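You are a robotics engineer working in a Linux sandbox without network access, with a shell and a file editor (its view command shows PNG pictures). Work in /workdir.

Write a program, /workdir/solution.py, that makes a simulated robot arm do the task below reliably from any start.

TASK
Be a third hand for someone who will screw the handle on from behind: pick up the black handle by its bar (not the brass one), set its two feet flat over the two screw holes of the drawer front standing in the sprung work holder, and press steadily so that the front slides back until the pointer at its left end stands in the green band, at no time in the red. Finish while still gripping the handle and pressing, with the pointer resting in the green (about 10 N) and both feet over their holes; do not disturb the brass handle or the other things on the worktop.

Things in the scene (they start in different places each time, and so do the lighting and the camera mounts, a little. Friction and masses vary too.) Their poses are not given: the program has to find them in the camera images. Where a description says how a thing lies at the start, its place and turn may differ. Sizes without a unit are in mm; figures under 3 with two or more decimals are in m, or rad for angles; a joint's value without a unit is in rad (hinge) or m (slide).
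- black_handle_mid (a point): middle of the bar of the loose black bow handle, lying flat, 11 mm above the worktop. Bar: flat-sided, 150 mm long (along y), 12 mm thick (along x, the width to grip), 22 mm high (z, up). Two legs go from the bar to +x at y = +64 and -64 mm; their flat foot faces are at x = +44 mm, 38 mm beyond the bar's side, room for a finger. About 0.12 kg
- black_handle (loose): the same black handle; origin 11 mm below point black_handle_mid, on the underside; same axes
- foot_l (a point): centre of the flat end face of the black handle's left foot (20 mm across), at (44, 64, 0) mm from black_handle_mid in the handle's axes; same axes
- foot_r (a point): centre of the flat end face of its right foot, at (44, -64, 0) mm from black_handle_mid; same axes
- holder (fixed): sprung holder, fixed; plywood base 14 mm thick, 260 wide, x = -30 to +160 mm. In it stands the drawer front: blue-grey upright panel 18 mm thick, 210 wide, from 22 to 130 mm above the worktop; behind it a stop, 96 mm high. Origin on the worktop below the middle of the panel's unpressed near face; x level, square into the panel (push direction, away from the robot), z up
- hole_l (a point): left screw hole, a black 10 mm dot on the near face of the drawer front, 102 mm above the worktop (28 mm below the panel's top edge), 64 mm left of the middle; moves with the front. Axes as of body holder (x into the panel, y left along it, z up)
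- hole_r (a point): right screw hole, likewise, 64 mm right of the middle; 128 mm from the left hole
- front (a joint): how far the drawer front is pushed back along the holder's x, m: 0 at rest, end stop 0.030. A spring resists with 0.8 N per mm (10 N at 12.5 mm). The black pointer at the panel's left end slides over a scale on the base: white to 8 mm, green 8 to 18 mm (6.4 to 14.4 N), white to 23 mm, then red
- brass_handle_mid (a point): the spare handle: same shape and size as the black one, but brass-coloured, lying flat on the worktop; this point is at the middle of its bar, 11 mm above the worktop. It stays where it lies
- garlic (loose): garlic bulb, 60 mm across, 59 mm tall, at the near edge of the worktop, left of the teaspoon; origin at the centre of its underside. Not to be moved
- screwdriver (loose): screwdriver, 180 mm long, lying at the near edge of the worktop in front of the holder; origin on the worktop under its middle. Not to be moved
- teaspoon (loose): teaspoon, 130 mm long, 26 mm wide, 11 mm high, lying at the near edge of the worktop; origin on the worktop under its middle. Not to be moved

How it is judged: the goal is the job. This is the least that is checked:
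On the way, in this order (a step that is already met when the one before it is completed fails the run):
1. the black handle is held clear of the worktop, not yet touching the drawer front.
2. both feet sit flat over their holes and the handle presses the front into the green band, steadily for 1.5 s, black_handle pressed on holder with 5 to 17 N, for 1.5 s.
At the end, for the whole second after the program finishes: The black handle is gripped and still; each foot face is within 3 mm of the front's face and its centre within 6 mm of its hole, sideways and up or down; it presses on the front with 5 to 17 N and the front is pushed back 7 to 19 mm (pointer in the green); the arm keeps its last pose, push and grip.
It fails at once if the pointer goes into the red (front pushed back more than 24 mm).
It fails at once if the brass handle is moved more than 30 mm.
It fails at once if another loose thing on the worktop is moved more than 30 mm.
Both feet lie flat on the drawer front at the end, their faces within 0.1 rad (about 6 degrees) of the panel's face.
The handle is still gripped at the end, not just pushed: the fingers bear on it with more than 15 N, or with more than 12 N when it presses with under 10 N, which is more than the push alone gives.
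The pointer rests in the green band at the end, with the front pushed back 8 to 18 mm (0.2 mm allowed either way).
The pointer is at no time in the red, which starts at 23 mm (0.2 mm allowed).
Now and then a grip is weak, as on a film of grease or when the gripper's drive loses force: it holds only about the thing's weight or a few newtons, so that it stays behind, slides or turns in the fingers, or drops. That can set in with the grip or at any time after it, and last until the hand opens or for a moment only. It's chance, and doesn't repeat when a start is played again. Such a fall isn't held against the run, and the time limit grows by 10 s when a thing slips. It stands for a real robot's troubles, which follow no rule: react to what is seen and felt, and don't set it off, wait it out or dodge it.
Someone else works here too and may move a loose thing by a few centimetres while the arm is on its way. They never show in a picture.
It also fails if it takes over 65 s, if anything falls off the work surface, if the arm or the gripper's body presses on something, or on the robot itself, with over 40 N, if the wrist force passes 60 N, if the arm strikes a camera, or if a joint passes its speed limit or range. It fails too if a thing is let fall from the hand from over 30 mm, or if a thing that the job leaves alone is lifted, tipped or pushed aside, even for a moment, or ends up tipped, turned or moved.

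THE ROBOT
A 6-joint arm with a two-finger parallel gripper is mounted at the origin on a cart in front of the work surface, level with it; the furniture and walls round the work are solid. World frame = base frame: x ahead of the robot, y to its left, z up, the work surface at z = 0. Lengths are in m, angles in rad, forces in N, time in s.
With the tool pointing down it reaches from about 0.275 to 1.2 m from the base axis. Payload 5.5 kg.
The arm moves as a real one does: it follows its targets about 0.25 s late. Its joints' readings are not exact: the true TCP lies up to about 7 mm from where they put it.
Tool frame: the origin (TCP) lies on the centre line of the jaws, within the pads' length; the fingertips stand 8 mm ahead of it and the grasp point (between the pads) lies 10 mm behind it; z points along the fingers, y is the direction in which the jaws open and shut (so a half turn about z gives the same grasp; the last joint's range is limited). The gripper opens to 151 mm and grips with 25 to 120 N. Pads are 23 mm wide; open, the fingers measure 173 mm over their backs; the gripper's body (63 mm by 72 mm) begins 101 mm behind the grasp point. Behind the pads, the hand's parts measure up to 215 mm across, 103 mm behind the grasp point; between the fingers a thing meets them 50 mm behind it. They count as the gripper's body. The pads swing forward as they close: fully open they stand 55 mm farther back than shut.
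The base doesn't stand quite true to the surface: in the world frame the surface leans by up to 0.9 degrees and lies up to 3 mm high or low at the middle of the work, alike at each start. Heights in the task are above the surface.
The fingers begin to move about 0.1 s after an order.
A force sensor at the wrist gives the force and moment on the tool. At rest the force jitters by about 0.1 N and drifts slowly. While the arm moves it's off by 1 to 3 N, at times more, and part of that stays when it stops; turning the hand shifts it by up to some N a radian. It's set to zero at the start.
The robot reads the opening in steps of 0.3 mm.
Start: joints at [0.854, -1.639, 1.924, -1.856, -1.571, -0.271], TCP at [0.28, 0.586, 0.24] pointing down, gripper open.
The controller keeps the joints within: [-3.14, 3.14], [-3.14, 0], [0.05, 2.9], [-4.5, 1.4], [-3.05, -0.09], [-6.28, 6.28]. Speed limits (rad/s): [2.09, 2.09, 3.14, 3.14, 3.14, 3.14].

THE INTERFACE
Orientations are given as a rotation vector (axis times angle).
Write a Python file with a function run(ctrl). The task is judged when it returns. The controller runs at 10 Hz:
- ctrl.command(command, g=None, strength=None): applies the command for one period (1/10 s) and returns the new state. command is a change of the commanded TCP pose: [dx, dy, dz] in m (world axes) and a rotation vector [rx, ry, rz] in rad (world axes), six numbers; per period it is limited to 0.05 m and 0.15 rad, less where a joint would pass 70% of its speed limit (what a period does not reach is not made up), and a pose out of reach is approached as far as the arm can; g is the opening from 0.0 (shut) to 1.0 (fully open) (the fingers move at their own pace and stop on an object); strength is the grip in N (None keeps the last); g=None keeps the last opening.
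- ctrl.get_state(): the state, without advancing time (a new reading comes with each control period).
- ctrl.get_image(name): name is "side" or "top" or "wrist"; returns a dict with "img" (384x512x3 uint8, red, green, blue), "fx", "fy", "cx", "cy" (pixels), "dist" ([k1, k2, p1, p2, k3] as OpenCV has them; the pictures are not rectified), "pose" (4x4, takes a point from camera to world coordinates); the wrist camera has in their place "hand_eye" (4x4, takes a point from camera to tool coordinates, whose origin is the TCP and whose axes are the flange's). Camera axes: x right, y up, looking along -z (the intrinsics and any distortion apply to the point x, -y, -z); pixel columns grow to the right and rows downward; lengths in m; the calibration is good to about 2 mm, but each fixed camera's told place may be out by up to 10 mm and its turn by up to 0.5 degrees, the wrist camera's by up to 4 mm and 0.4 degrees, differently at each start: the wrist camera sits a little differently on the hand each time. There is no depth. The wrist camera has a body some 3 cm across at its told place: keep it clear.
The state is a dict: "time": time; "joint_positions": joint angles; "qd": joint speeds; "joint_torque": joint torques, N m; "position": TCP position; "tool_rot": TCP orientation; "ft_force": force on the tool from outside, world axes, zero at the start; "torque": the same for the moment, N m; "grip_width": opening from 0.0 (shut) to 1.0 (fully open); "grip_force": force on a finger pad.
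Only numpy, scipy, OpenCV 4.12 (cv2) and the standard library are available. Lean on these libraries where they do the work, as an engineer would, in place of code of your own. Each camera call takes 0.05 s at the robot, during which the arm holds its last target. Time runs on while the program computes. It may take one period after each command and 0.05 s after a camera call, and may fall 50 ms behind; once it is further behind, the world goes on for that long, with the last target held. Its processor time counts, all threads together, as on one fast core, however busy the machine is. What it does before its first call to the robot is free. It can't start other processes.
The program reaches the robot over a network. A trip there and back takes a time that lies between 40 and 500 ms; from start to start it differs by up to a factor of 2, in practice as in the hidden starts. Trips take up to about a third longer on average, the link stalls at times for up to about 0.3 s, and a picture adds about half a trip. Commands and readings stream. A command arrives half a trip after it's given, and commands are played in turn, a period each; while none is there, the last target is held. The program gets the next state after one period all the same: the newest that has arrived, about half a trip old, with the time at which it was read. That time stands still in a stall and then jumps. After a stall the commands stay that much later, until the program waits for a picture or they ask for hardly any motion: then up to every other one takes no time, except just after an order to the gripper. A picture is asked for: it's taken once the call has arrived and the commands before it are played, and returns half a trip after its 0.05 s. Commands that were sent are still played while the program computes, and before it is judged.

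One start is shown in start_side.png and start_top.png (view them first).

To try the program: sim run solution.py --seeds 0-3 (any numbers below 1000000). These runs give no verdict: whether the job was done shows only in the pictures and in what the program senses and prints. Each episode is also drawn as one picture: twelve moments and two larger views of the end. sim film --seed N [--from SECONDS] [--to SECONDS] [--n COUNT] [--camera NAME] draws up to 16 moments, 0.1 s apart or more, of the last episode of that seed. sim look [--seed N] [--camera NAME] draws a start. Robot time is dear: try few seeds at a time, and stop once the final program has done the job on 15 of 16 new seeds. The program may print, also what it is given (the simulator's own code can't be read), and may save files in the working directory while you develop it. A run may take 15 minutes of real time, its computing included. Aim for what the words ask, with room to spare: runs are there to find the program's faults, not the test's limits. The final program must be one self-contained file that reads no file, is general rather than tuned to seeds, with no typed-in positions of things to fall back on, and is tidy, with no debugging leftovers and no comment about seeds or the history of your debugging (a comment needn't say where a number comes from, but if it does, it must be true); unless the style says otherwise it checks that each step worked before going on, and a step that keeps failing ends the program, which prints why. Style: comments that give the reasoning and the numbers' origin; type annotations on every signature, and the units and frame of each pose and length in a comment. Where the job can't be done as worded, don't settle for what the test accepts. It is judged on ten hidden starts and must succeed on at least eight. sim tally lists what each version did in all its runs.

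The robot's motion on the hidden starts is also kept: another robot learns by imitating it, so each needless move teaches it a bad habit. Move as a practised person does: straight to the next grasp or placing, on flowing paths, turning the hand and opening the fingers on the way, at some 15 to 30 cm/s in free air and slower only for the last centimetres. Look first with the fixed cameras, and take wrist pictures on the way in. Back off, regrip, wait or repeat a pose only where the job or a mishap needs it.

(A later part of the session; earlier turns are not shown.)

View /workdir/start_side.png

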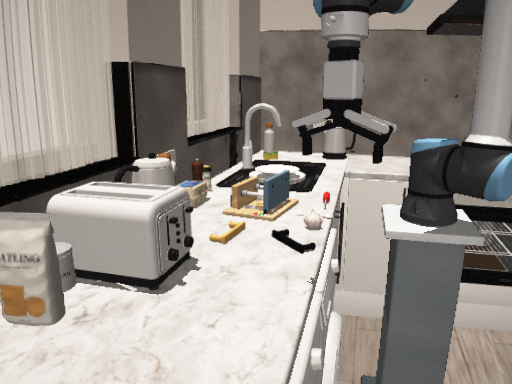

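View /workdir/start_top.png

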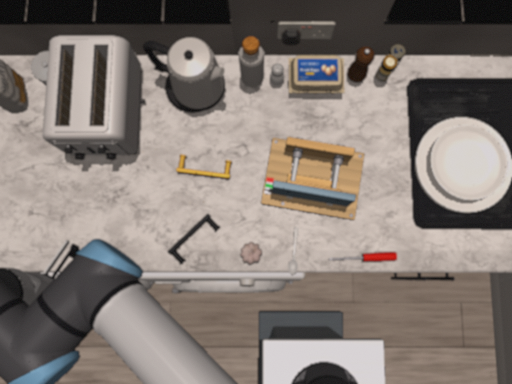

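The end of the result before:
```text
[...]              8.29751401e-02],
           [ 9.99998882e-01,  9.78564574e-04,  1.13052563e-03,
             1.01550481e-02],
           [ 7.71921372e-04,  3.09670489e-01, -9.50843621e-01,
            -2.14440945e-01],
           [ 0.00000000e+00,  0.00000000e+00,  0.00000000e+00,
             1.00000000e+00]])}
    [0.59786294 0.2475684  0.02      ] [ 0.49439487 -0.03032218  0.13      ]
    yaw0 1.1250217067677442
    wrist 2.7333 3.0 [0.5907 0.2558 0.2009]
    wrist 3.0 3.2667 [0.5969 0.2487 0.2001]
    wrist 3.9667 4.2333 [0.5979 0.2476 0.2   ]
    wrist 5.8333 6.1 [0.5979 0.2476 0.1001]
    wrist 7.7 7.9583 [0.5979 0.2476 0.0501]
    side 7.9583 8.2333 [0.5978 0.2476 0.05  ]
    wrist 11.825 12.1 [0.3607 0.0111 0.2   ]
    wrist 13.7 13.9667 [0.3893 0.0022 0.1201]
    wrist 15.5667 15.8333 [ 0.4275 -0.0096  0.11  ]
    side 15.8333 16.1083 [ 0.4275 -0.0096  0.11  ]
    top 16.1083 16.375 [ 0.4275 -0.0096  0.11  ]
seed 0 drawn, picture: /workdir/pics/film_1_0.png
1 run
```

```bash
cd /workdir && python3 -c "
import pickle,cv2,numpy as np
L=pickle.load(open('dev/probe0.pkl','rb'))
I=[e[2]['img'][:,:,::-1] for e in L if e[0]=='img']
print(len(I))
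I=I[3:]+[I[0]]
cv2.imwrite('m.png',np.vstack([np.hstack(I[i:i+3]) for i in (0,3,6,9)]))
np.set_printoptions(precision=4,suppress=True,linewidth=200)
for e in L[:60]:
  if e[0]=='cmd': print(round(e[3]['time'],3),e[1][:3],e[3]['position'],e[3]['ft_force'].round(2),round(e[3]['grip_width'],3),e[3]['qd'].round(2))
  else: print('img',e[4]['time'],e[4]['position'])
"
```

View /workdir/m.png

```text
14
img 0.2 [0.2803 0.5865 0.24  ]
img 0.4667 [0.2803 0.5865 0.24  ]
img 0.7333 [0.2803 0.5865 0.24  ]
0.833 [ 0.0023 -0.0025 -0.0003] [0.2803 0.5865 0.24  ] [ 0.01 -0.04  0.08] 0.999 [-0.  0.  0.  0. -0. -0.]
0.933 [ 0.0066 -0.007  -0.0008] [0.2803 0.5865 0.24  ] [-0.08  0.1  -0.18] 0.999 [-0.  0. -0.  0. -0.  0.]
1.025 [ 0.0104 -0.0111 -0.0013] [0.2807 0.5861 0.24  ] [ 0.49  0.59 -0.06] 0.971 [-0.02 -0.01  0.01 -0.    0.    0.01]
1.125 [ 0.0137 -0.0147 -0.0017] [0.2824 0.5842 0.2397] [-0.61  1.01 -0.16] 0.89 [-0.07 -0.03  0.03 -0.    0.    0.03]
1.233 [ 0.0166 -0.0177 -0.0021] [0.2873 0.5791 0.2392] [-0.6   0.98 -0.36] 0.777 [-0.14 -0.05  0.06 -0.01  0.    0.07]
1.325 [ 0.019  -0.0202 -0.0024] [0.2944 0.5717 0.2383] [-1.82  1.06 -0.32] 0.662 [-0.22 -0.07  0.08 -0.01 -0.    0.11]
1.425 [ 0.0209 -0.0223 -0.0026] [0.3053 0.5604 0.237 ] [-0.48  0.44 -1.93] 0.535 [-0.29 -0.09  0.11 -0.02 -0.    0.14]
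1.533 [ 0.0223 -0.0238 -0.0028] [0.3205 0.5445 0.2351] [-1.73  1.64 -0.82] 0.418 [-0.37 -0.1   0.12 -0.02 -0.    0.17]
1.633 [ 0.0233 -0.0248 -0.0029] [0.3374 0.527  0.233 ] [-0.09  0.66  1.33] 0.313 [-0.43 -0.1   0.13 -0.03 -0.    0.19]
1.733 [ 0.0237 -0.0253 -0.003 ] [0.3566 0.507  0.2306] [ 1.04  1.74 -0.1 ] 0.3 [-0.49 -0.09  0.12 -0.04  0.    0.21]
1.833 [ 0.0237 -0.0253 -0.003 ] [0.3775 0.4852 0.228 ] [-0.31  0.92  0.03] 0.3 [-0.52 -0.07  0.11 -0.04  0.    0.23]
1.933 [ 0.0233 -0.0248 -0.0029] [0.3996 0.4619 0.2252] [1.6  0.48 0.62] 0.3 [-0.55 -0.04  0.09 -0.05 -0.    0.24]
2.025 [ 0.0223 -0.0238 -0.0028] [0.4206 0.4398 0.2226] [ 1.34  0.58 -0.99] 0.3 [-0.56 -0.02  0.07 -0.05  0.    0.25]
2.133 [ 0.0209 -0.0223 -0.0026] [0.4458 0.4131 0.2194] [-0.69  0.4   0.82] 0.3 [-0.56  0.02  0.04 -0.06  0.    0.27]
2.225 [ 0.019  -0.0202 -0.0024] [0.467  0.3906 0.2167] [-0.94 -0.71  0.54] 0.3 [-0.54  0.05  0.01 -0.06  0.    0.27]
2.333 [ 0.0166 -0.0177 -0.0021] [0.4913 0.3645 0.2137] [0.86 1.91 0.11] 0.3 [-0.51  0.08 -0.02 -0.06 -0.    0.27]
2.433 [ 0.0137 -0.0147 -0.0017] [0.5126 0.3416 0.211 ] [ 1.16  0.18 -1.65] 0.3 [-0.46  0.1  -0.04 -0.06  0.    0.27]
2.533 [ 0.0104 -0.0111 -0.0013] [0.5324 0.3201 0.2084] [-2.69 -0.84  0.33] 0.3 [-0.41  0.11 -0.06 -0.06  0.    0.26]
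2.633 [ 0.0066 -0.007  -0.0008] [0.5502 0.3007 0.2062] [ 0.78 -1.05 -0.31] 0.3 [-0.36  0.12 -0.07 -0.05 -0.    0.24]
2.733 [ 0.0023 -0.0025 -0.0003] [0.5655 0.284  0.2043] [ 1.8   0.24 -2.08] 0.3 [-0.29  0.11 -0.06 -0.04  0.    0.21]
img 3.0 [0.5907 0.2558 0.2009]
img 3.2667 [0.5969 0.2487 0.2001]
3.367 [0. 0. 0.] [0.5974 0.2481 0.2001] [ 0.07 -0.7  -0.05] 0.3 [-0.01  0.   -0.   -0.   -0.    0.01]
3.467 [0. 0. 0.] [0.5977 0.2478 0.2   ] [-0.14 -0.14 -0.07] 0.3 [-0.  0. -0.  0. -0.  0.]
3.567 [0. 0. 0.] [0.5977 0.2477 0.2   ] [-0.1  -0.25  0.01] 0.3 [-0.  0. -0.  0.  0.  0.]
3.667 [0. 0. 0.] [0.5978 0.2476 0.2   ] [-0.08 -0.17 -0.17] 0.3 [-0.  0. -0.  0. -0. -0.]
3.767 [0. 0. 0.] [0.5978 0.2476 0.2   ] [-0.11 -0.14 -0.09] 0.3 [ 0. -0.  0. -0.  0.  0.]
3.867 [0. 0. 0.] [0.5979 0.2476 0.2   ] [-0.12 -0.19 -0.2 ] 0.3 [ 0.  0.  0. -0.  0.  0.]
3.967 [0. 0. 0.] [0.5979 0.2476 0.2   ] [-0.15 -0.17 -0.16] 0.3 [-0.  0. -0.  0. -0.  0.]
img 4.2333 [0.5979 0.2476 0.2   ]
4.333 [ 0.      0.     -0.0028] [0.5979 0.2476 0.2   ] [-0.16 -0.13 -0.09] 0.3 [ 0. -0.  0.  0.  0. -0.]
4.433 [ 0.      0.     -0.0076] [0.5979 0.2476 0.2   ] [-0.2  -0.04 -0.04] 0.3 [ 0. -0. -0. -0. -0.  0.]
4.533 [ 0.      0.     -0.0112] [0.5979 0.2476 0.1996] [0.02 0.04 0.1 ] 0.3 [ 0.    0.01  0.01 -0.02 -0.   -0.  ]
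4.625 [ 0.      0.     -0.0136] [0.598  0.2476 0.1976] [ 0.24 -0.57  0.49] 0.3 [ 0.    0.02  0.04 -0.07  0.   -0.  ]
4.733 [ 0.      0.     -0.0148] [0.5981 0.2476 0.1922] [ 0.59 -0.63  1.19] 0.3 [ 0.    0.05  0.09 -0.13 -0.    0.  ]
4.833 [ 0.      0.     -0.0148] [0.5982 0.2476 0.1839] [ 0.41 -0.38 -0.04] 0.3 [ 0.    0.07  0.12 -0.19  0.    0.  ]
4.933 [ 0.      0.     -0.0136] [0.5982 0.2476 0.1728] [0.99 0.82 0.5 ] 0.3 [-0.    0.09  0.14 -0.23  0.   -0.  ]
5.033 [ 0.      0.     -0.0112] [0.5983 0.2476 0.16  ] [ 0.8  -0.65 -0.23] 0.3 [ 0.    0.1   0.16 -0.26 -0.   -0.  ]
5.133 [ 0.      0.     -0.0076] [0.5983 0.2476 0.1463] [-1.15 -0.77 -1.65] 0.3 [ 0.    0.11  0.16 -0.27  0.   -0.  ]
5.233 [ 0.      0.     -0.0028] [0.5982 0.2476 0.133 ] [ 0.77 -1.22 -0.42] 0.3 [-0.    0.11  0.14 -0.25 -0.    0.  ]
5.333 [0. 0. 0.] [0.5982 0.2476 0.1212] [ 0.35 -0.21 -1.23] 0.3 [-0.    0.1   0.12 -0.21  0.   -0.  ]
5.433 [0. 0. 0.] [0.5979 0.2476 0.1119] [ 0.17 -0.59 -0.8 ] 0.3 [ 0.    0.07  0.08 -0.15 -0.   -0.  ]
5.533 [0. 0. 0.] [0.5978 0.2476 0.106 ] [ 0.48 -0.61 -0.27] 0.3 [ 0.    0.04  0.05 -0.09  0.   -0.  ]
5.633 [0. 0. 0.] [0.5978 0.2476 0.1029] [-0.32  0.04 -0.39] 0.3 [ 0.    0.02  0.02 -0.05 -0.    0.  ]
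5.733 [0. 0. 0.] [0.5978 0.2476 0.1014] [ 0.71 -0.64  0.29] 0.3 [-0.    0.01  0.01 -0.02  0.   -0.  ]
5.833 [0. 0. 0.] [0.5979 0.2476 0.1007] [ 0.38 -0.32 -0.35] 0.3 [ 0.    0.01  0.01 -0.01  0.    0.  ]
img 6.1 [0.5979 0.2476 0.1001]
6.2 [ 0.      0.     -0.0014] [0.5979 0.2476 0.1001] [ 0.42 -0.13 -0.14] 0.3 [-0.  0.  0. -0.  0.  0.]
6.3 [ 0.      0.     -0.0038] [0.5978 0.2476 0.1   ] [ 0.3  -0.24 -0.18] 0.3 [-0. -0.  0.  0. -0. -0.]
6.392 [ 0.      0.     -0.0056] [0.5979 0.2476 0.0998] [ 0.45 -0.33 -0.03] 0.3 [ 0.    0.01  0.01 -0.01  0.    0.  ]
6.5 [ 0.      0.     -0.0068] [0.5979 0.2476 0.0986] [-0.16 -0.31  0.12] 0.3 [ 0.    0.02  0.02 -0.04 -0.    0.  ]
6.6 [ 0.      0.     -0.0074] [0.598  0.2476 0.0961] [-0.01 -0.56  0.17] 0.3 [ 0.    0.03  0.03 -0.07  0.   -0.  ]
6.7 [ 0.      0.     -0.0074] [0.598  0.2476 0.0919] [ 1.31 -0.08  0.64] 0.3 [ 0.    0.05  0.05 -0.1   0.    0.  ]
6.792 [ 0.      0.     -0.0068] [0.598  0.2476 0.087 ] [-0.12 -0.58 -0.08] 0.3 [-0.    0.06  0.06 -0.12  0.   -0.  ]
6.9 [ 0.      0.     -0.0056] [0.598  0.2476 0.08  ] [-0.2  -0.2   1.53] 0.3 [ 0.    0.07  0.07 -0.14  0.    0.  ]
7.0 [ 0.      0.     -0.0038] [0.598  0.2476 0.0732] [ 0.07 -0.17  0.07] 0.3 [-0.    0.08  0.07 -0.14 -0.    0.  ]
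7.1 [ 0.      0.     -0.0014] [0.5979 0.2476 0.0665] [0.34 0.23 0.49] 0.3 [ 0.    0.07  0.06 -0.13  0.   -0.  ]
```

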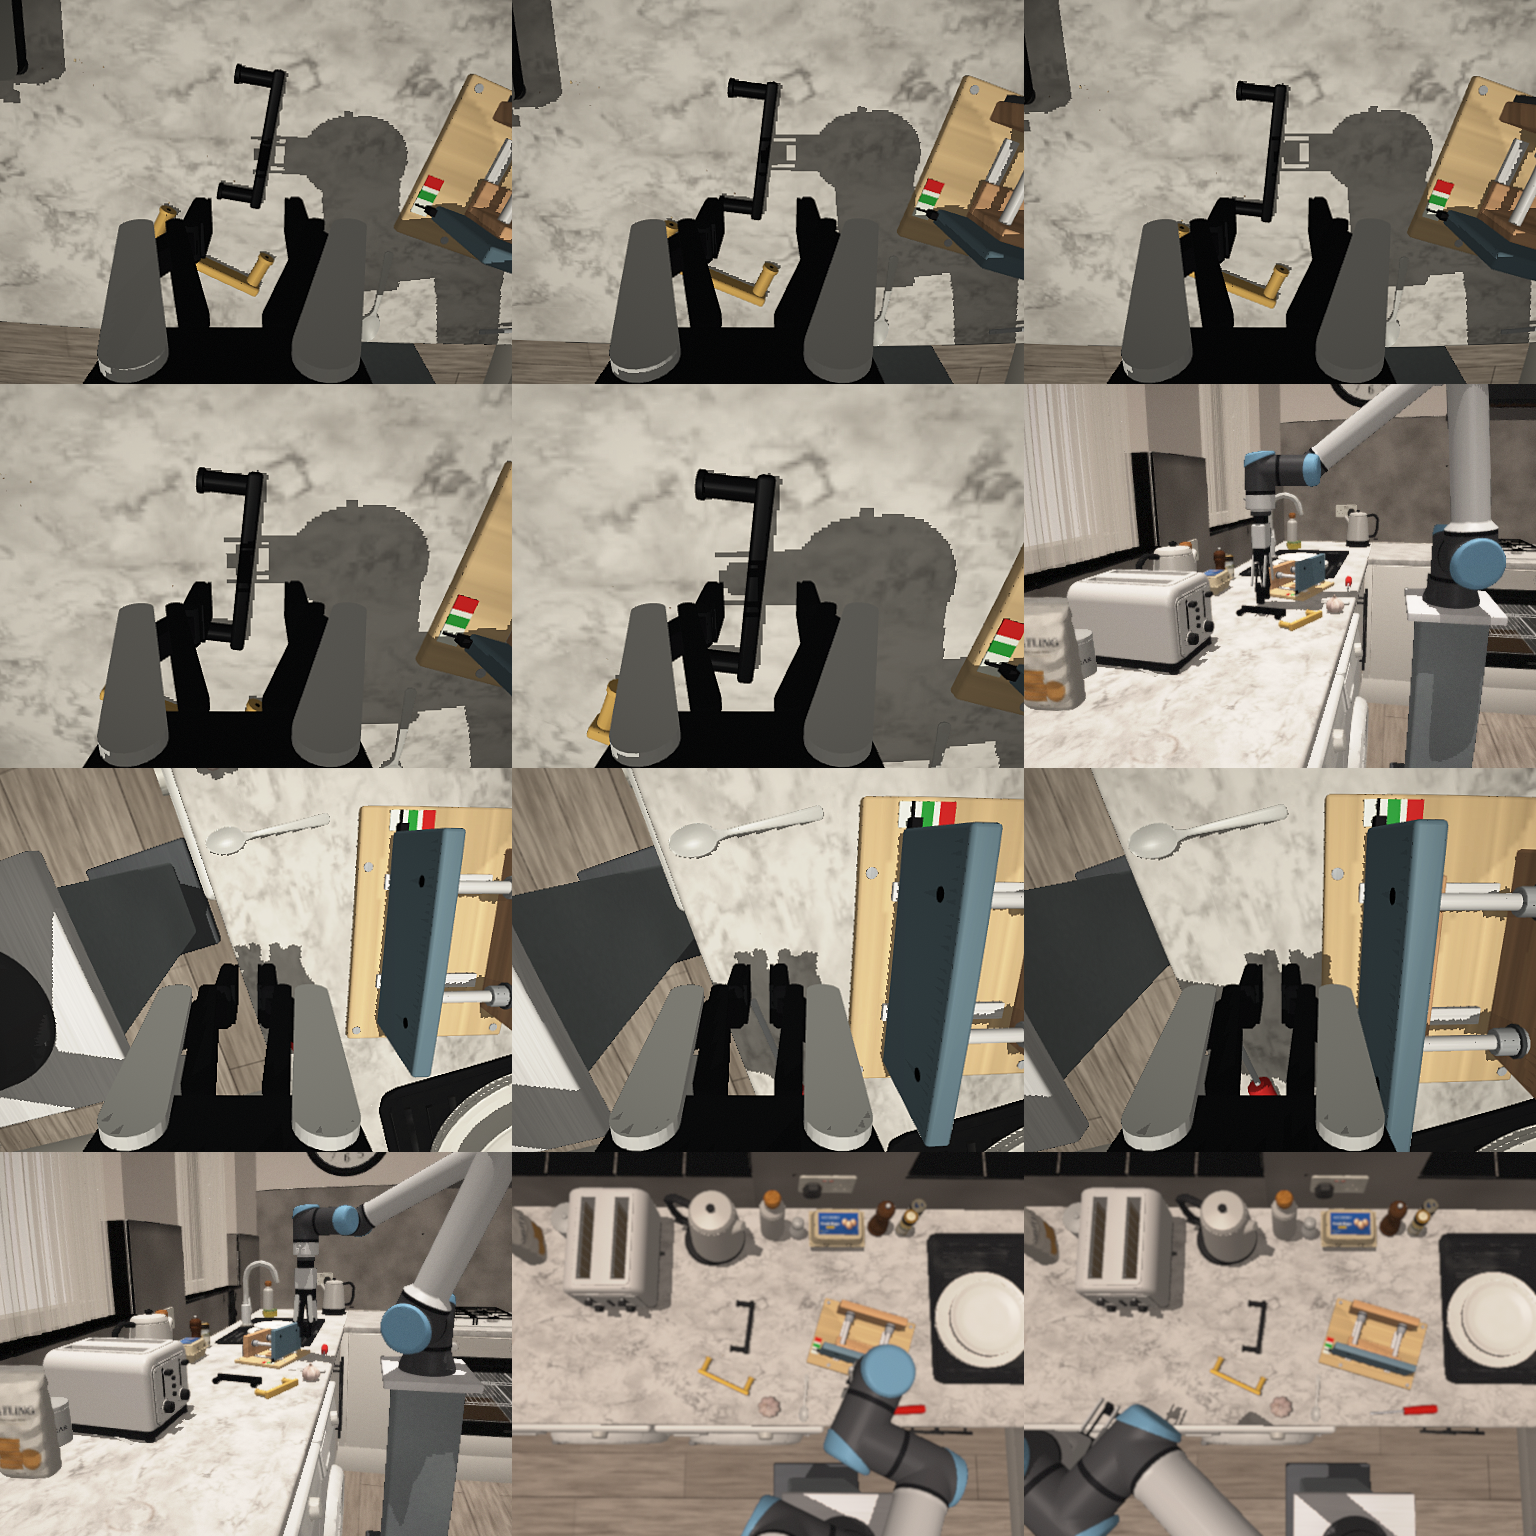

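```bash
cd /workdir && python3 -c "
import pickle,cv2,numpy as np
L=pickle.load(open('dev/probe0.pkl','rb'))
I=[e[2]['img'][:,:,::-1] for e in L if e[0]=='img']
g=lambda a:(255*(a/255.)**.55).astype(np.uint8)
z=lambda a,k:cv2.resize(g(a),None,fx=k,fy=k,interpolation=cv2.INTER_NEAREST)
cv2.imwrite('m.png',np.hstack([z(I[7][64:320,160:320],4),z(I[10][0:384,320:512],4)[:1024]]))
cv2.imwrite('m2.png',z(I[0][120:280,170:420],5))
print(I[7][100,190:275].max(1)); print(I[7][150,230:275].max(1)); print(I[10][126,380:480]); 
"
```

View /workdir/m.png

View /workdir/m2.png

```text
[ 10   5  34  35  32  32  31  30  30  30  30  29  27  26  25  25  24  25
  23  22  22  21  21  19  17  18  16  16  14  15  14  14  14  14  13  12
  13  12  14  13  12  13  11  13  13  11  11  12  13  12  10  13  10  11
   8  13  21  30  39  37  34  33  33  31  28  27  24  23  22  18  15   8
   6  51 102  94  88 104 139 128 157 207 201 201 201]
[211 210 211 211 211 211 212 221 208  23   3  16  28  34  31  30  28  26
  24  23  21  22  20  18   7  11   1  47 112 103 101  95  88  79 137 226
 216 214 213 212 212 211 210 208 208]
[[104 105 105]
 [195 204 207]
 [240 245 247]
 [237 242 244]
 [244 249 251]
 [223 233 239]
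 [ 68  69  66]
 [ 49  46  35]
 [ 58  54  44]
 [ 60  56  46]
 [ 59  55  45]
 [ 59  55  45]
 [ 60  57  46]
 [ 59  56  46]
 [ 59  56  45]
 [ 58  56  44]
 [ 59  56  45]
 [ 58  55  44]
 [ 60  57  47]
 [ 58  55  44]
 [ 59  56  45]
 [ 58  56  45]
 [ 59  56  45]
 [ 59  55  45]
 [ 59  56  45]
 [ 58  56  45]
 [ 59  56  45]
 [ 58  55  45]
 [ 59  56  45]
 [ 60  56  46]
 [ 60  56  46]
 [ 59  56  45]
 [ 60  57  46]
 [ 58  55  45]
 [ 59  56  45]
 [ 59  56  45]
 [ 57  54  44]
 [ 51  49  40]
 [ 53  50  40]
 [ 53  51  42]
 [ 53  50  40]
 [ 53  50  40]
 [ 54  51  41]
 [ 58  55  44]
 [ 32  31  25]
 [  0   0   0]
 [  1   0   0]
 [  1   2   1]
 [  2   1   2]
 [  2   1   2]
 [  0   0   0]
 [  0   0   0]
 [ 57  54  44]
 [ 60  57  46]
 [ 59  56  45]
 [ 58  55  44]
 [ 58  55  45]
 [ 57  54  44]
 [ 58  55  44]
 [ 58  55  44]
 [ 58  55  44]
 [ 58  55  45]
 [ 57  54  44]
 [ 58  55  44]
 [ 58  55  44]
 [ 58  54  44]
 [ 59  56  44]
 [ 57  54  44]
 [ 56  53  43]
 [ 57  54  44]
 [ 81  77  62]
 [ 99  94  78]
 [118 111  91]
 [122 116  94]
 [128 121  99]
 [135 128 106]
 [143 135 111]
 [146 140 115]
 [146 139 116]
 [145 138 114]
 [145 138 115]
 [143 137 113]
 [144 137 113]
 [143 136 112]
 [143 134 111]
 [142 134 110]
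 [142 135 111]
 [141 134 110]
 [140 134 110]
 [140 133 110]
 [138 132 108]
 [138 132 108]
 [139 132 108]
 [138 132 108]
 [139 131 108]
 [139 131 107]
 [140 132 108]
 [138 131 107]
 [135 128 103]
 [123 115  92]]
```

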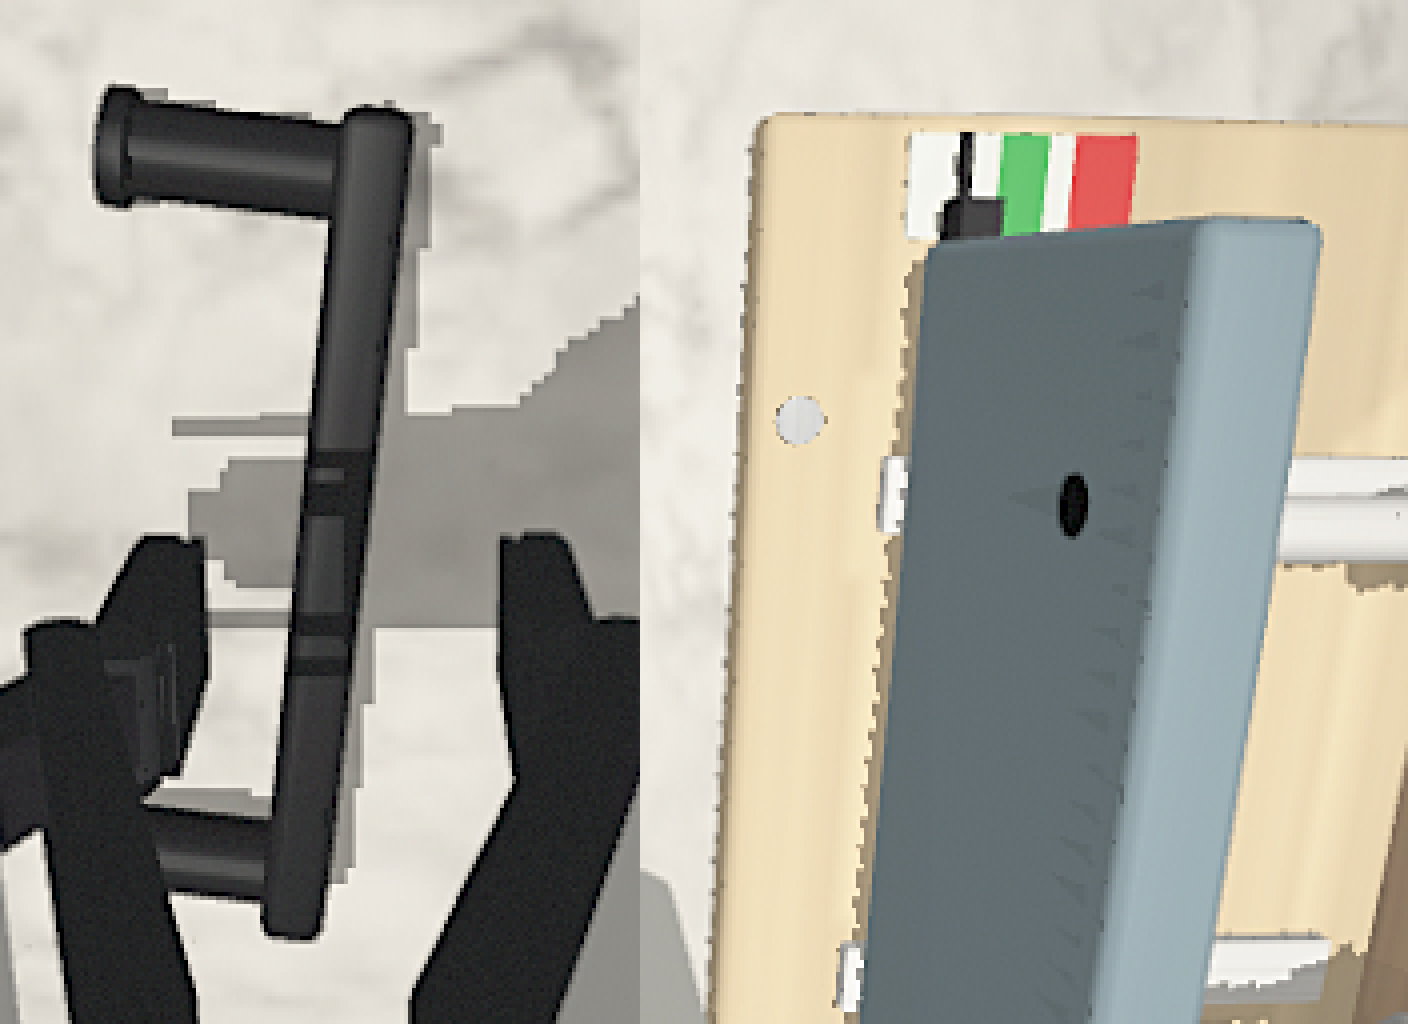

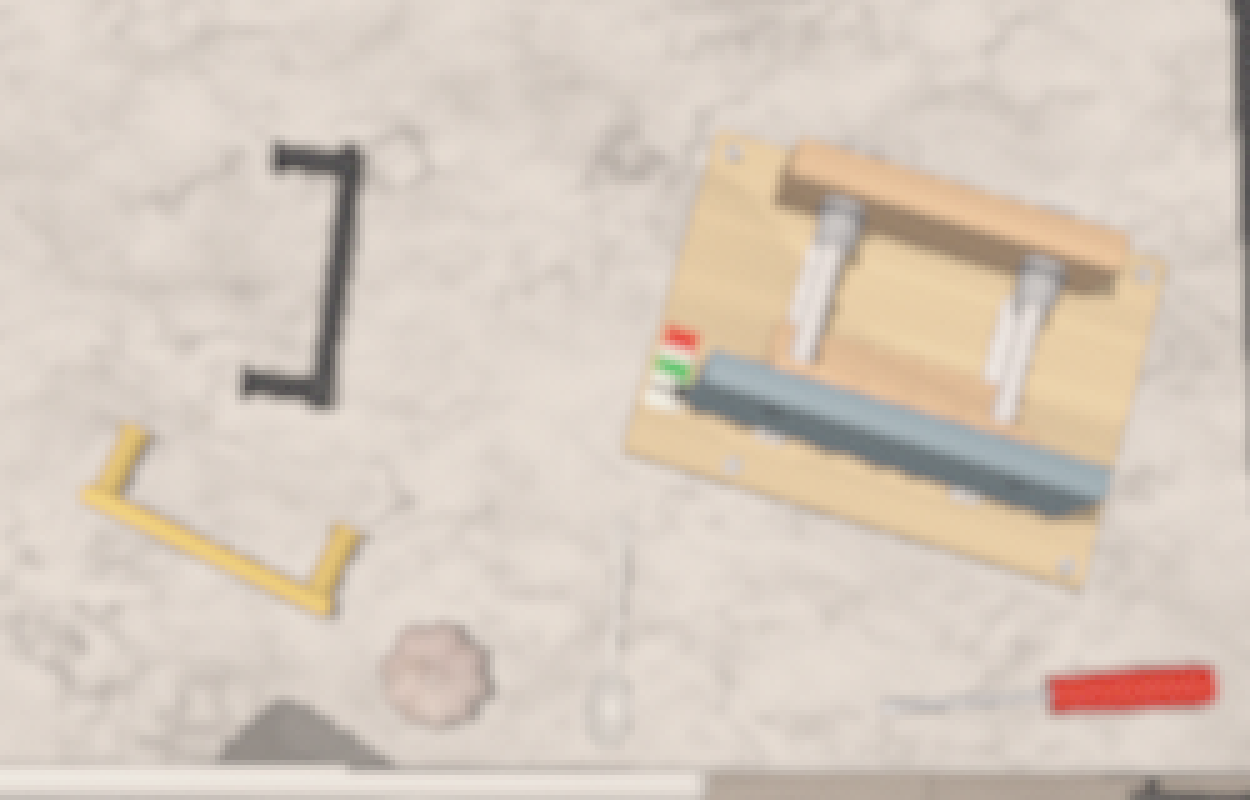

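View /workdir/pics/film_1_0.png

```bash
cd /workdir && sim look --seed 0 --camera foo; cat > dev/vis.py <<'E'
"""perception draft"""
from __future__ import annotations
from dataclasses import dataclass
from itertools import product
from typing import Any, Callable
import cv2
import numpy as np
from scipy.optimize import least_squares
from scipy.spatial.transform import Rotation
cv2.setNumThreads(1)
Array = np.ndarray

def pose(position, rotvec=(0,0,0)):
    T=np.eye(4); T[:3,:3]=cv2.Rodrigues(np.asarray(rotvec,float))[0]; T[:3,3]=position; return T
def apply(T,p): return np.asarray(p)@T[:3,:3].T+T[:3,3]
def inv(T): return np.linalg.inv(T)
def offset(a,b):
    d=inv(a)@b
    return np.r_[d[:3,3],Rotation.from_matrix(d[:3,:3]).as_rotvec()]
def box(low,high,radius=0.):
    low,high=np.array(low)+radius,np.array(high)-radius
    corners=np.array(list(product(*zip(low,high))))
    if not radius: return corners
    signs=np.array(list(product((-1,1),repeat=3)))
    fan=np.array([d for d in product(range(3),repeat=3) if max(d)==2],float)
    fan/=np.linalg.norm(fan,axis=1,keepdims=True)
    return (corners[:,None]+radius*signs[:,None]*fan).reshape(-1,3)
def peg(x0,x1,y,r):
    a=np.linspace(0,2*np.pi,32,endpoint=False)
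    return np.vstack([np.c_[np.full(32,x),y+r*np.cos(a),r*np.sin(a)] for x in (x0,x1)])
def handle_model(rb=.003,rl=.008,tf=.004,rf=.010):
    return [box((-.006,-.075,-.011),(.006,.075,.011),rb)]+[peg(.004,.044-tf,y,rl) for y in (.064,-.064)]+[peg(.044-tf,.044,y,rf) for y in (.064,-.064)]
HANDLE=handle_model()
def panel_model(r=.002): return [box((0,-.105,-.080),(.018,.105,.028),r)]
PANEL=panel_model()
HOLES=np.array([[0,.064,0],[0,-.064,0.]])
def hand_parts(w):
    h=w/2; parts=[box((-.034,-.040,-.16),(.034,.040,-.108)),box((-.014,-.045,-.11),(.014,.045,-.060))]
    for s in (1,-1):
        flip=np.array([1,s,1])
        parts.append(box((-.012,h,-.030),(.012,h+.011,.008))*flip)
        parts.append(np.vstack([box((-.012,h+.004,-.035),(.012,h+.020,-.022)),box((-.012,.014,-.09),(.012,.035,-.08))])*flip)
        parts.append(np.vstack([box((-.018,h+.014,-.045),(.018,h+.030,-.030)),box((-.026,.016,-.125),(.026,.044,-.10))])*flip)
    return parts
class View:
    def __init__(s,shot,tool=None,w=0.):
        s.K=np.array([[shot['fx'],0,shot['cx']],[0,shot['fy'],shot['cy']],[0,0,1]])
        s.rgb=cv2.undistort(shot['img'],s.K,np.asarray(shot['dist'])).astype(np.float32)
        s.tool=tool
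        cam=np.asarray(shot['pose']) if tool is None else tool@shot['hand_eye']
        s.cam=cam@np.diag([1.,-1,-1,1]); s.P=s.K@inv(s.cam)[:3]
        s.hidden=np.zeros(s.rgb.shape[:2],np.uint8) if tool is None else s.silhouette(hand_parts(w),tool)
    def project(s,p):
        q=p@s.P[:,:3].T+s.P[:,3]; return q[...,:2]/q[...,2:]
    def silhouette(s,parts,T):
        m=np.zeros(s.rgb.shape[:2],np.uint8)
        for p in parts:
            cv2.fillConvexPoly(m,cv2.convexHull(np.int32(s.project(apply(T,p))*16)),1,shift=4)
        return m
def sample(img,px,border=0):
    px=np.asarray(px,np.float32)
    return cv2.remap(img,px.reshape(len(px),-1,2),None,cv2.INTER_LINEAR,borderValue=border).reshape(px.shape[:-1]+img.shape[2:])
def outline(view,parts,T,step=2.5):
    pts,nrm=[],[]
    for part in parts:
        px=view.project(apply(T,part))
        ring=cv2.convexHull(np.float32(px),returnPoints=False).ravel(); ring=np.r_[ring,ring[0]]
        e=np.diff(px[ring],axis=0); L=np.linalg.norm(e,axis=1); arc=np.r_[0,np.cumsum(L)]
        at=np.arange(step/2,arc[-1],step); k=np.searchsorted(arc,at)-1; f=((at-arc[k])/L[k])[:,None]
        pts.append(part[ring[k]]*(1-f)+part[ring[k+1]]*f); nrm.append(e[k][:,::-1]*[1,-1]/L[k,None])
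    pts,nrm=np.vstack(pts),np.vstack(nrm)
    px=view.project(apply(T,pts))
    blocked=view.silhouette(parts,T)|view.hidden
    ok=(sample(blocked,px+2.5*nrm,1)==0)&(sample(view.hidden,px-2*nrm,1)==0)
    return pts[ok],px[ok],nrm[ok]
def find_edges(view,feat,px,nrm,reach):
    # feat: 1 inside, 0 outside
    t=np.arange(-reach-2,reach+2.1,.5)
    line=px[:,None]+t[:,None]*nrm[:,None]
    f=sample(feat,line); drop=(f[:,2:-6]-f[:,6:-2])
    k=np.argmax(drop*(1-.3*(t[4:-4]/reach)**2),axis=1); rows=np.arange(len(px))
    ok=drop[rows,k]>.3
    rgb=sample(view.rgb,line)
    g=np.linalg.norm(np.diff(rgb,axis=1),axis=2)
    win=k[:,None]+np.arange(1,7)
    wgt=g[rows[:,None],win]**2+1e-6
    d=((t[win]+.25)*wgt).sum(1)/wgt.sum(1)
    return px+d[:,None]*nrm,ok
def darkness(view):
    v=view.rgb.max(2); top=np.percentile(v,75)
    return np.clip((.45*top-v)/(.27*top),0,1).astype(np.float32)
def blueness(view):
    rgb=view.rgb; lum=rgb.sum(2); white=np.median(rgb[::4,::4][lum[::4,::4]>np.percentile(lum[::4,::4],60)],axis=0)
    n=rgb/white
    return np.clip(((n[...,2]-n[...,0])/(n[...,2]+n[...,0]+.1)-.03)/.08,0,1).astype(np.float32)
def fit(views,feats,parts,T0,sig,reaches=(8,4,2),start=None,marks=None):
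    x=np.zeros(6) if start is None else offset(T0,start)
    for reach in reaches:
        T=T0@pose(x[:3],x[3:]); obs=[]; total=0
        for v,f in zip(views,feats):
            pts,px,n=outline(v,parts,T); e,ok=find_edges(v,f,px,n,reach); obs.append((v,pts[ok],e[ok],n[ok])); total+=len(ok)
        def res(x):
            T=T0@pose(x[:3],x[3:])
            r=np.concatenate([((v.project(apply(T,p))-e)*n).sum(1) for v,p,e,n in obs])
            return r
        c=reach/4
        def full(x):
            r=res(x); r=np.sign(r)*c*np.sqrt(np.log1p((r/c)**2))
            ex=[] if marks is None else [((v.project(apply(T0@pose(x[:3],x[3:]),HOLES))-m)/.25).ravel() for v,m in zip(views,marks)]
            return np.concatenate([r/1.0,x/sig]+ex)
        s=least_squares(full,x,x_scale=[.001]*3+[.01]*3,method='lm',xtol=1e-3,ftol=1e-3); x=s.x
    r=res(x); sd=np.sqrt(np.diag(np.linalg.inv(s.jac.T@s.jac)))
    return T0@pose(x[:3],x[3:]),(np.abs(r)<1).sum()/total,obs,r,sd
def draw(view,obs,r,k=3):
    im=cv2.resize((255*(np.clip(view.rgb,0,255)/255)**.6).astype(np.uint8)[:,:,::-1].copy(),None,fx=k,fy=k,interpolation=cv2.INTER_NEAREST)
    c,_=cv2.findContours(cv2.resize(view.hidden,None,fx=k,fy=k,interpolation=0),cv2.RETR_LIST,cv2.CHAIN_APPROX_NONE); cv2.drawContours(im,c,-1,(255,0,255),1)
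    _,p,e,n=obs
    for a,b,d in zip(e,n,r):
        q=(a+.5)*k; cv2.line(im,tuple(np.int32(q)),tuple(np.int32(q+b*d*k*6)),(0,0,255),1); cv2.circle(im,tuple(np.int32(q)),1,(0,255,0),-1)
    return im
E
cat > dev/t1.py <<'E'
import pickle,time
from vis import *
np.set_printoptions(precision=2,suppress=True,linewidth=200)
L=[e for e in pickle.load(open('probe0.pkl','rb')) if e[0]=='img']
def V(i):
    _,n,im,a,b=L[i]
    return View(im) if n!='wrist' else View(im,pose(b['position'],b['tool_rot']),b['grip_width']*.151)
def show(T): return np.r_[T[:3,3]*1000,Rotation.from_matrix(T[:3,:3]).as_euler('xyz',degrees=True)]
T=pose([.598,.2476,.011],[0,0,1.47]); ims=[]
v=V(0); T,q,obs,r,sd=fit([v],[darkness(v)],HANDLE,T,np.array([.02,.02,.001,.001,.001,.2]),(4,3,2)); print('top',show(T),q)
for i in (3,4,5,6,7):
    v=V(i); t=time.process_time()
    T1,q,obs,r,sd=fit([v],[darkness(v)],HANDLE,T,np.array([.02,.02,.01,.01,.01,.2]),(14,8,4,2,2)); print(i,show(T1),q,r.std(),sd*[1e3,1e3,1e3,57,57,57],time.process_time()-t)
    ims.append(draw(v,obs[0],r))
vs=[V(i) for i in (5,6,7)]
for rb in (.002,.003,.004):
  for rl in (.0075,.008,.0085):
    for tf in (.003,.004,.005):
      T2,q,obs,r,sd=fit(vs,[darkness(v) for v in vs],handle_model(rb,rl,tf),T1,np.array([.02,.02,.01,.1,.1,.2]),(4,2,2)); print(rb,rl,tf,show(T2),round(q,3),np.abs(r).mean().round(3))
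P=pose([.49,-.03,.102],[0,0,-.3])
v=V(0); P,q,obs,r,sd=fit([v],[blueness(v)],PANEL,P,np.array([.02,.02,.001,.001,.001,.2]),(6,4,2)); print('top',show(P),q)
for i in (9,10,11):
    v=V(i)
    for rr in (.001,.003,.002):
        P1,q,obs,r,sd=fit([v],[blueness(v)],panel_model(rr),P,np.array([.02,.02,.01,.03,.03,.2]),(20,10,4,2,2)); print(i,rr,show(P1),q,np.abs(r).mean(),sd*[1e3,1e3,1e3,57,57,57],v.project(apply(P1,HOLES)).ravel())
    ims.append(draw(v,obs[0],r))
cv2.imwrite('../m.png',np.hstack([ims[4][150:,250:1150],ims[6][150:,250:]]))
E
cd dev; python3 t1.py
```

View /workdir/m.png

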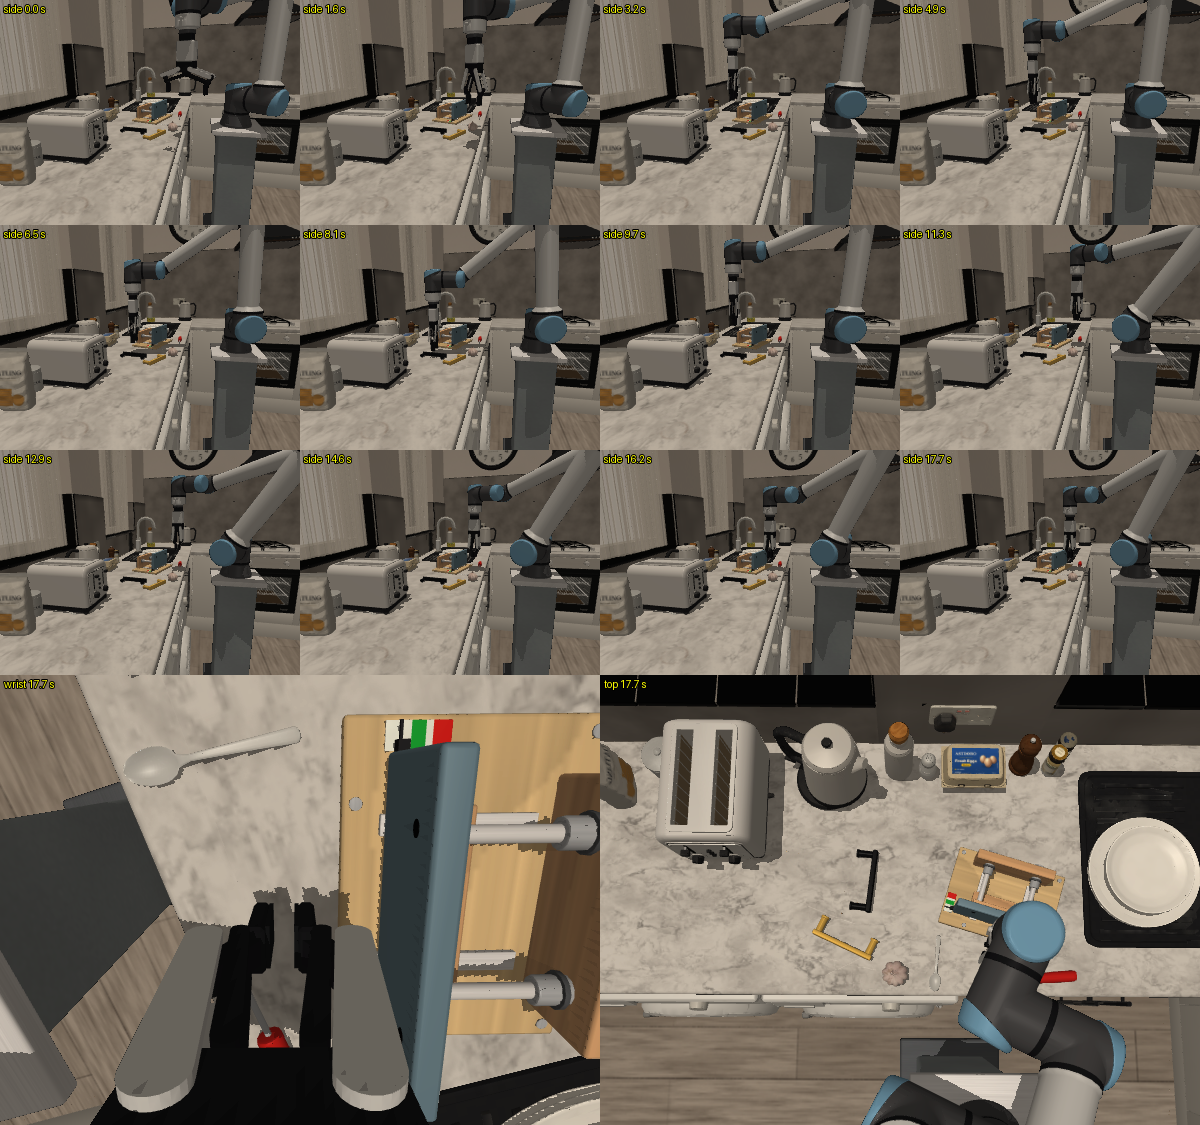

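```text
top [598.18 250.82  10.97   0.    -0.    83.38] 0.7733333333333333
3 [602.66 241.79  15.85   0.02   0.31  81.44] 0.9725274725274725 0.3415928797849145 [0.12 0.2  1.04 0.53 0.48 0.15] 0.023348717999999824
4 [596.07 250.46  17.21   0.09  -0.    82.89] 0.9821428571428571 0.23633305148633452 [0.13 0.22 1.11 0.52 0.55 0.15] 0.02297193799999997
5 [594.52 252.2   17.78   0.04   0.03  83.22] 0.9820359281437125 0.29330076242301345 [0.14 0.24 1.14 0.52 0.55 0.15] 0.022086027000000064
6 [594.83 251.62  16.23   0.09   0.12  83.22] 0.9817073170731707 0.27757629073261175 [0.12 0.17 1.64 0.55 0.54 0.13] 0.021577906999999952
7 [594.9  251.4   15.75   0.12   0.15  83.19] 0.9940476190476191 0.26589746361193317 [0.13 0.13 1.2  0.55 0.54 0.14] 0.021402067000000136
0.002 0.0075 0.003 [594.56 251.58  17.02   0.74   0.65  83.11] 0.898 0.461
0.002 0.0075 0.004 [594.59 251.58  17.1    0.73   0.64  83.11] 0.914 0.446
0.002 0.0075 0.005 [594.59 251.66  16.97   0.74  -0.1   83.1 ] 0.911 0.432
0.002 0.008 0.003 [594.77 251.56  17.07   1.66   0.71  83.17] 0.958 0.368
0.002 0.008 0.004 [594.79 251.44  17.49   1.45   1.1   83.19] 0.974 0.335
0.002 0.008 0.005 [594.77 251.8   16.43   1.62  -1.04  83.1 ] 0.98 0.326
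0.002 0.0085 0.003 [594.7  251.71  15.8    1.5   -0.36  83.16] 0.963 0.381
0.002 0.0085 0.004 [594.68 251.72  15.76   1.56  -0.4   83.16] 0.976 0.361
0.002 0.0085 0.005 [594.7  251.85  15.43   1.68  -1.26  83.14] 0.98 0.36
0.003 0.0075 0.003 [594.7  251.58  17.4    1.01   0.84  83.12] 0.914 0.453
0.003 0.0075 0.004 [594.7  251.58  17.44   0.97   0.83  83.12] 0.926 0.435
0.003 0.0075 0.005 [594.69 251.58  17.51   0.91   0.76  83.13] 0.934 0.431
0.003 0.008 0.003 [594.79 251.57  17.22   1.63   0.88  83.17] 0.96 0.35
0.003 0.008 0.004 [594.78 251.57  17.17   1.6    0.89  83.17] 0.976 0.324
0.003 0.008 0.005 [594.84 251.65  17.2    1.56  -0.15  83.14] 0.984 0.322
0.003 0.0085 0.003 [594.7  251.61  16.3    1.69   1.11  83.23] 0.965 0.377
0.003 0.0085 0.004 [594.72 251.6   16.29   1.69   1.11  83.24] 0.974 0.358
0.003 0.0085 0.005 [594.74 251.71  16.23   1.57  -0.45  83.15] 0.976 0.359
0.004 0.0075 0.003 [594.88 251.57  17.75   1.53   1.16  83.17] 0.921 0.451
0.004 0.0075 0.004 [594.83 251.58  17.76   1.35   1.13  83.16] 0.929 0.431
0.004 0.0075 0.005 [594.83 251.57  17.87   1.28   1.04  83.16] 0.933 0.43
0.004 0.008 0.003 [594.83 251.58  17.37   1.8    1.28  83.2 ] 0.96 0.349
0.004 0.008 0.004 [594.82 251.59  17.31   1.75   1.28  83.22] 0.978 0.323
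0.004 0.008 0.005 [594.83 251.59  17.43   1.73   1.17  83.22] 0.98 0.322
0.004 0.0085 0.003 [594.77 251.61  16.5    1.85   1.47  83.26] 0.959 0.383
0.004 0.0085 0.004 [594.77 251.61  16.48   1.86   1.46  83.27] 0.976 0.366
0.004 0.0085 0.005 [594.82 251.71  16.53   1.8   -0.57  83.18] 0.974 0.374
top [494.63 -38.85 101.89  -0.    -0.01 -16.86] 1.0
9 0.001 [492.04 -42.31 106.46  -0.4   -0.11 -16.69] 0.9795918367346939 0.20570163879560108 [0.33 0.16 0.66 0.25 0.12 0.13] [423.33 111.49 406.48 253.95]
9 0.003 [491.52 -42.06 108.69  -0.37   0.47 -16.72] 0.9836065573770492 0.16234799363793626 [0.27 0.16 0.55 0.24 0.11 0.12] [423.81 111.67 406.72 254.99]
9 0.002 [491.79 -42.2  107.53  -0.37   0.18 -16.69] 0.9836065573770492 0.17722209873142764 [0.29 0.16 0.59 0.25 0.11 0.13] [423.55 111.59 406.61 254.45]
10 0.001 [493.49 -42.5  105.53  -0.34   0.08 -16.72] 0.9725490196078431 0.1776913163488893 [1.78 0.19 3.25 0.19 0.51 0.11] [429.94 124.38 407.16 305.13]
10 0.003 [492.88 -42.22 107.89  -0.31   0.59 -16.7 ] 0.9763779527559056 0.15273311087250804 [2.71 0.26 4.94 0.18 0.79 0.11] [430.51 124.77 407.48 306.98]
10 0.002 [494.43 -42.64 104.39  -0.36   0.7  -16.73] 0.9575289575289575 0.1593493070654978 [1.64 0.18 2.99 0.18 0.48 0.11] [430.72 123.88 407.91 304.02]
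11 0.001 [494.45 -42.42 102.44  -0.62   0.79 -16.88] 0.9468085106382979 0.24802172548396048 [2.91 0.43 7.81 0.23 0.96 0.12] [369.08 125.33 354.58 310.91]
11 0.003 [494.18 -42.26 104.5   -0.47   1.18 -16.83] 0.9623655913978495 0.21161054180240743 [2.79 0.41 7.45 0.23 0.95 0.12] [369.5  125.71 354.87 312.49]
11 0.002 [494.41 -42.37 103.18  -0.54   1.01 -16.84] 0.9625668449197861 0.2306368838166178 [2.87 0.42 7.69 0.23 0.96 0.12] [369.32 125.45 354.78 311.43]
refused: cameras: side, top, wrist
```

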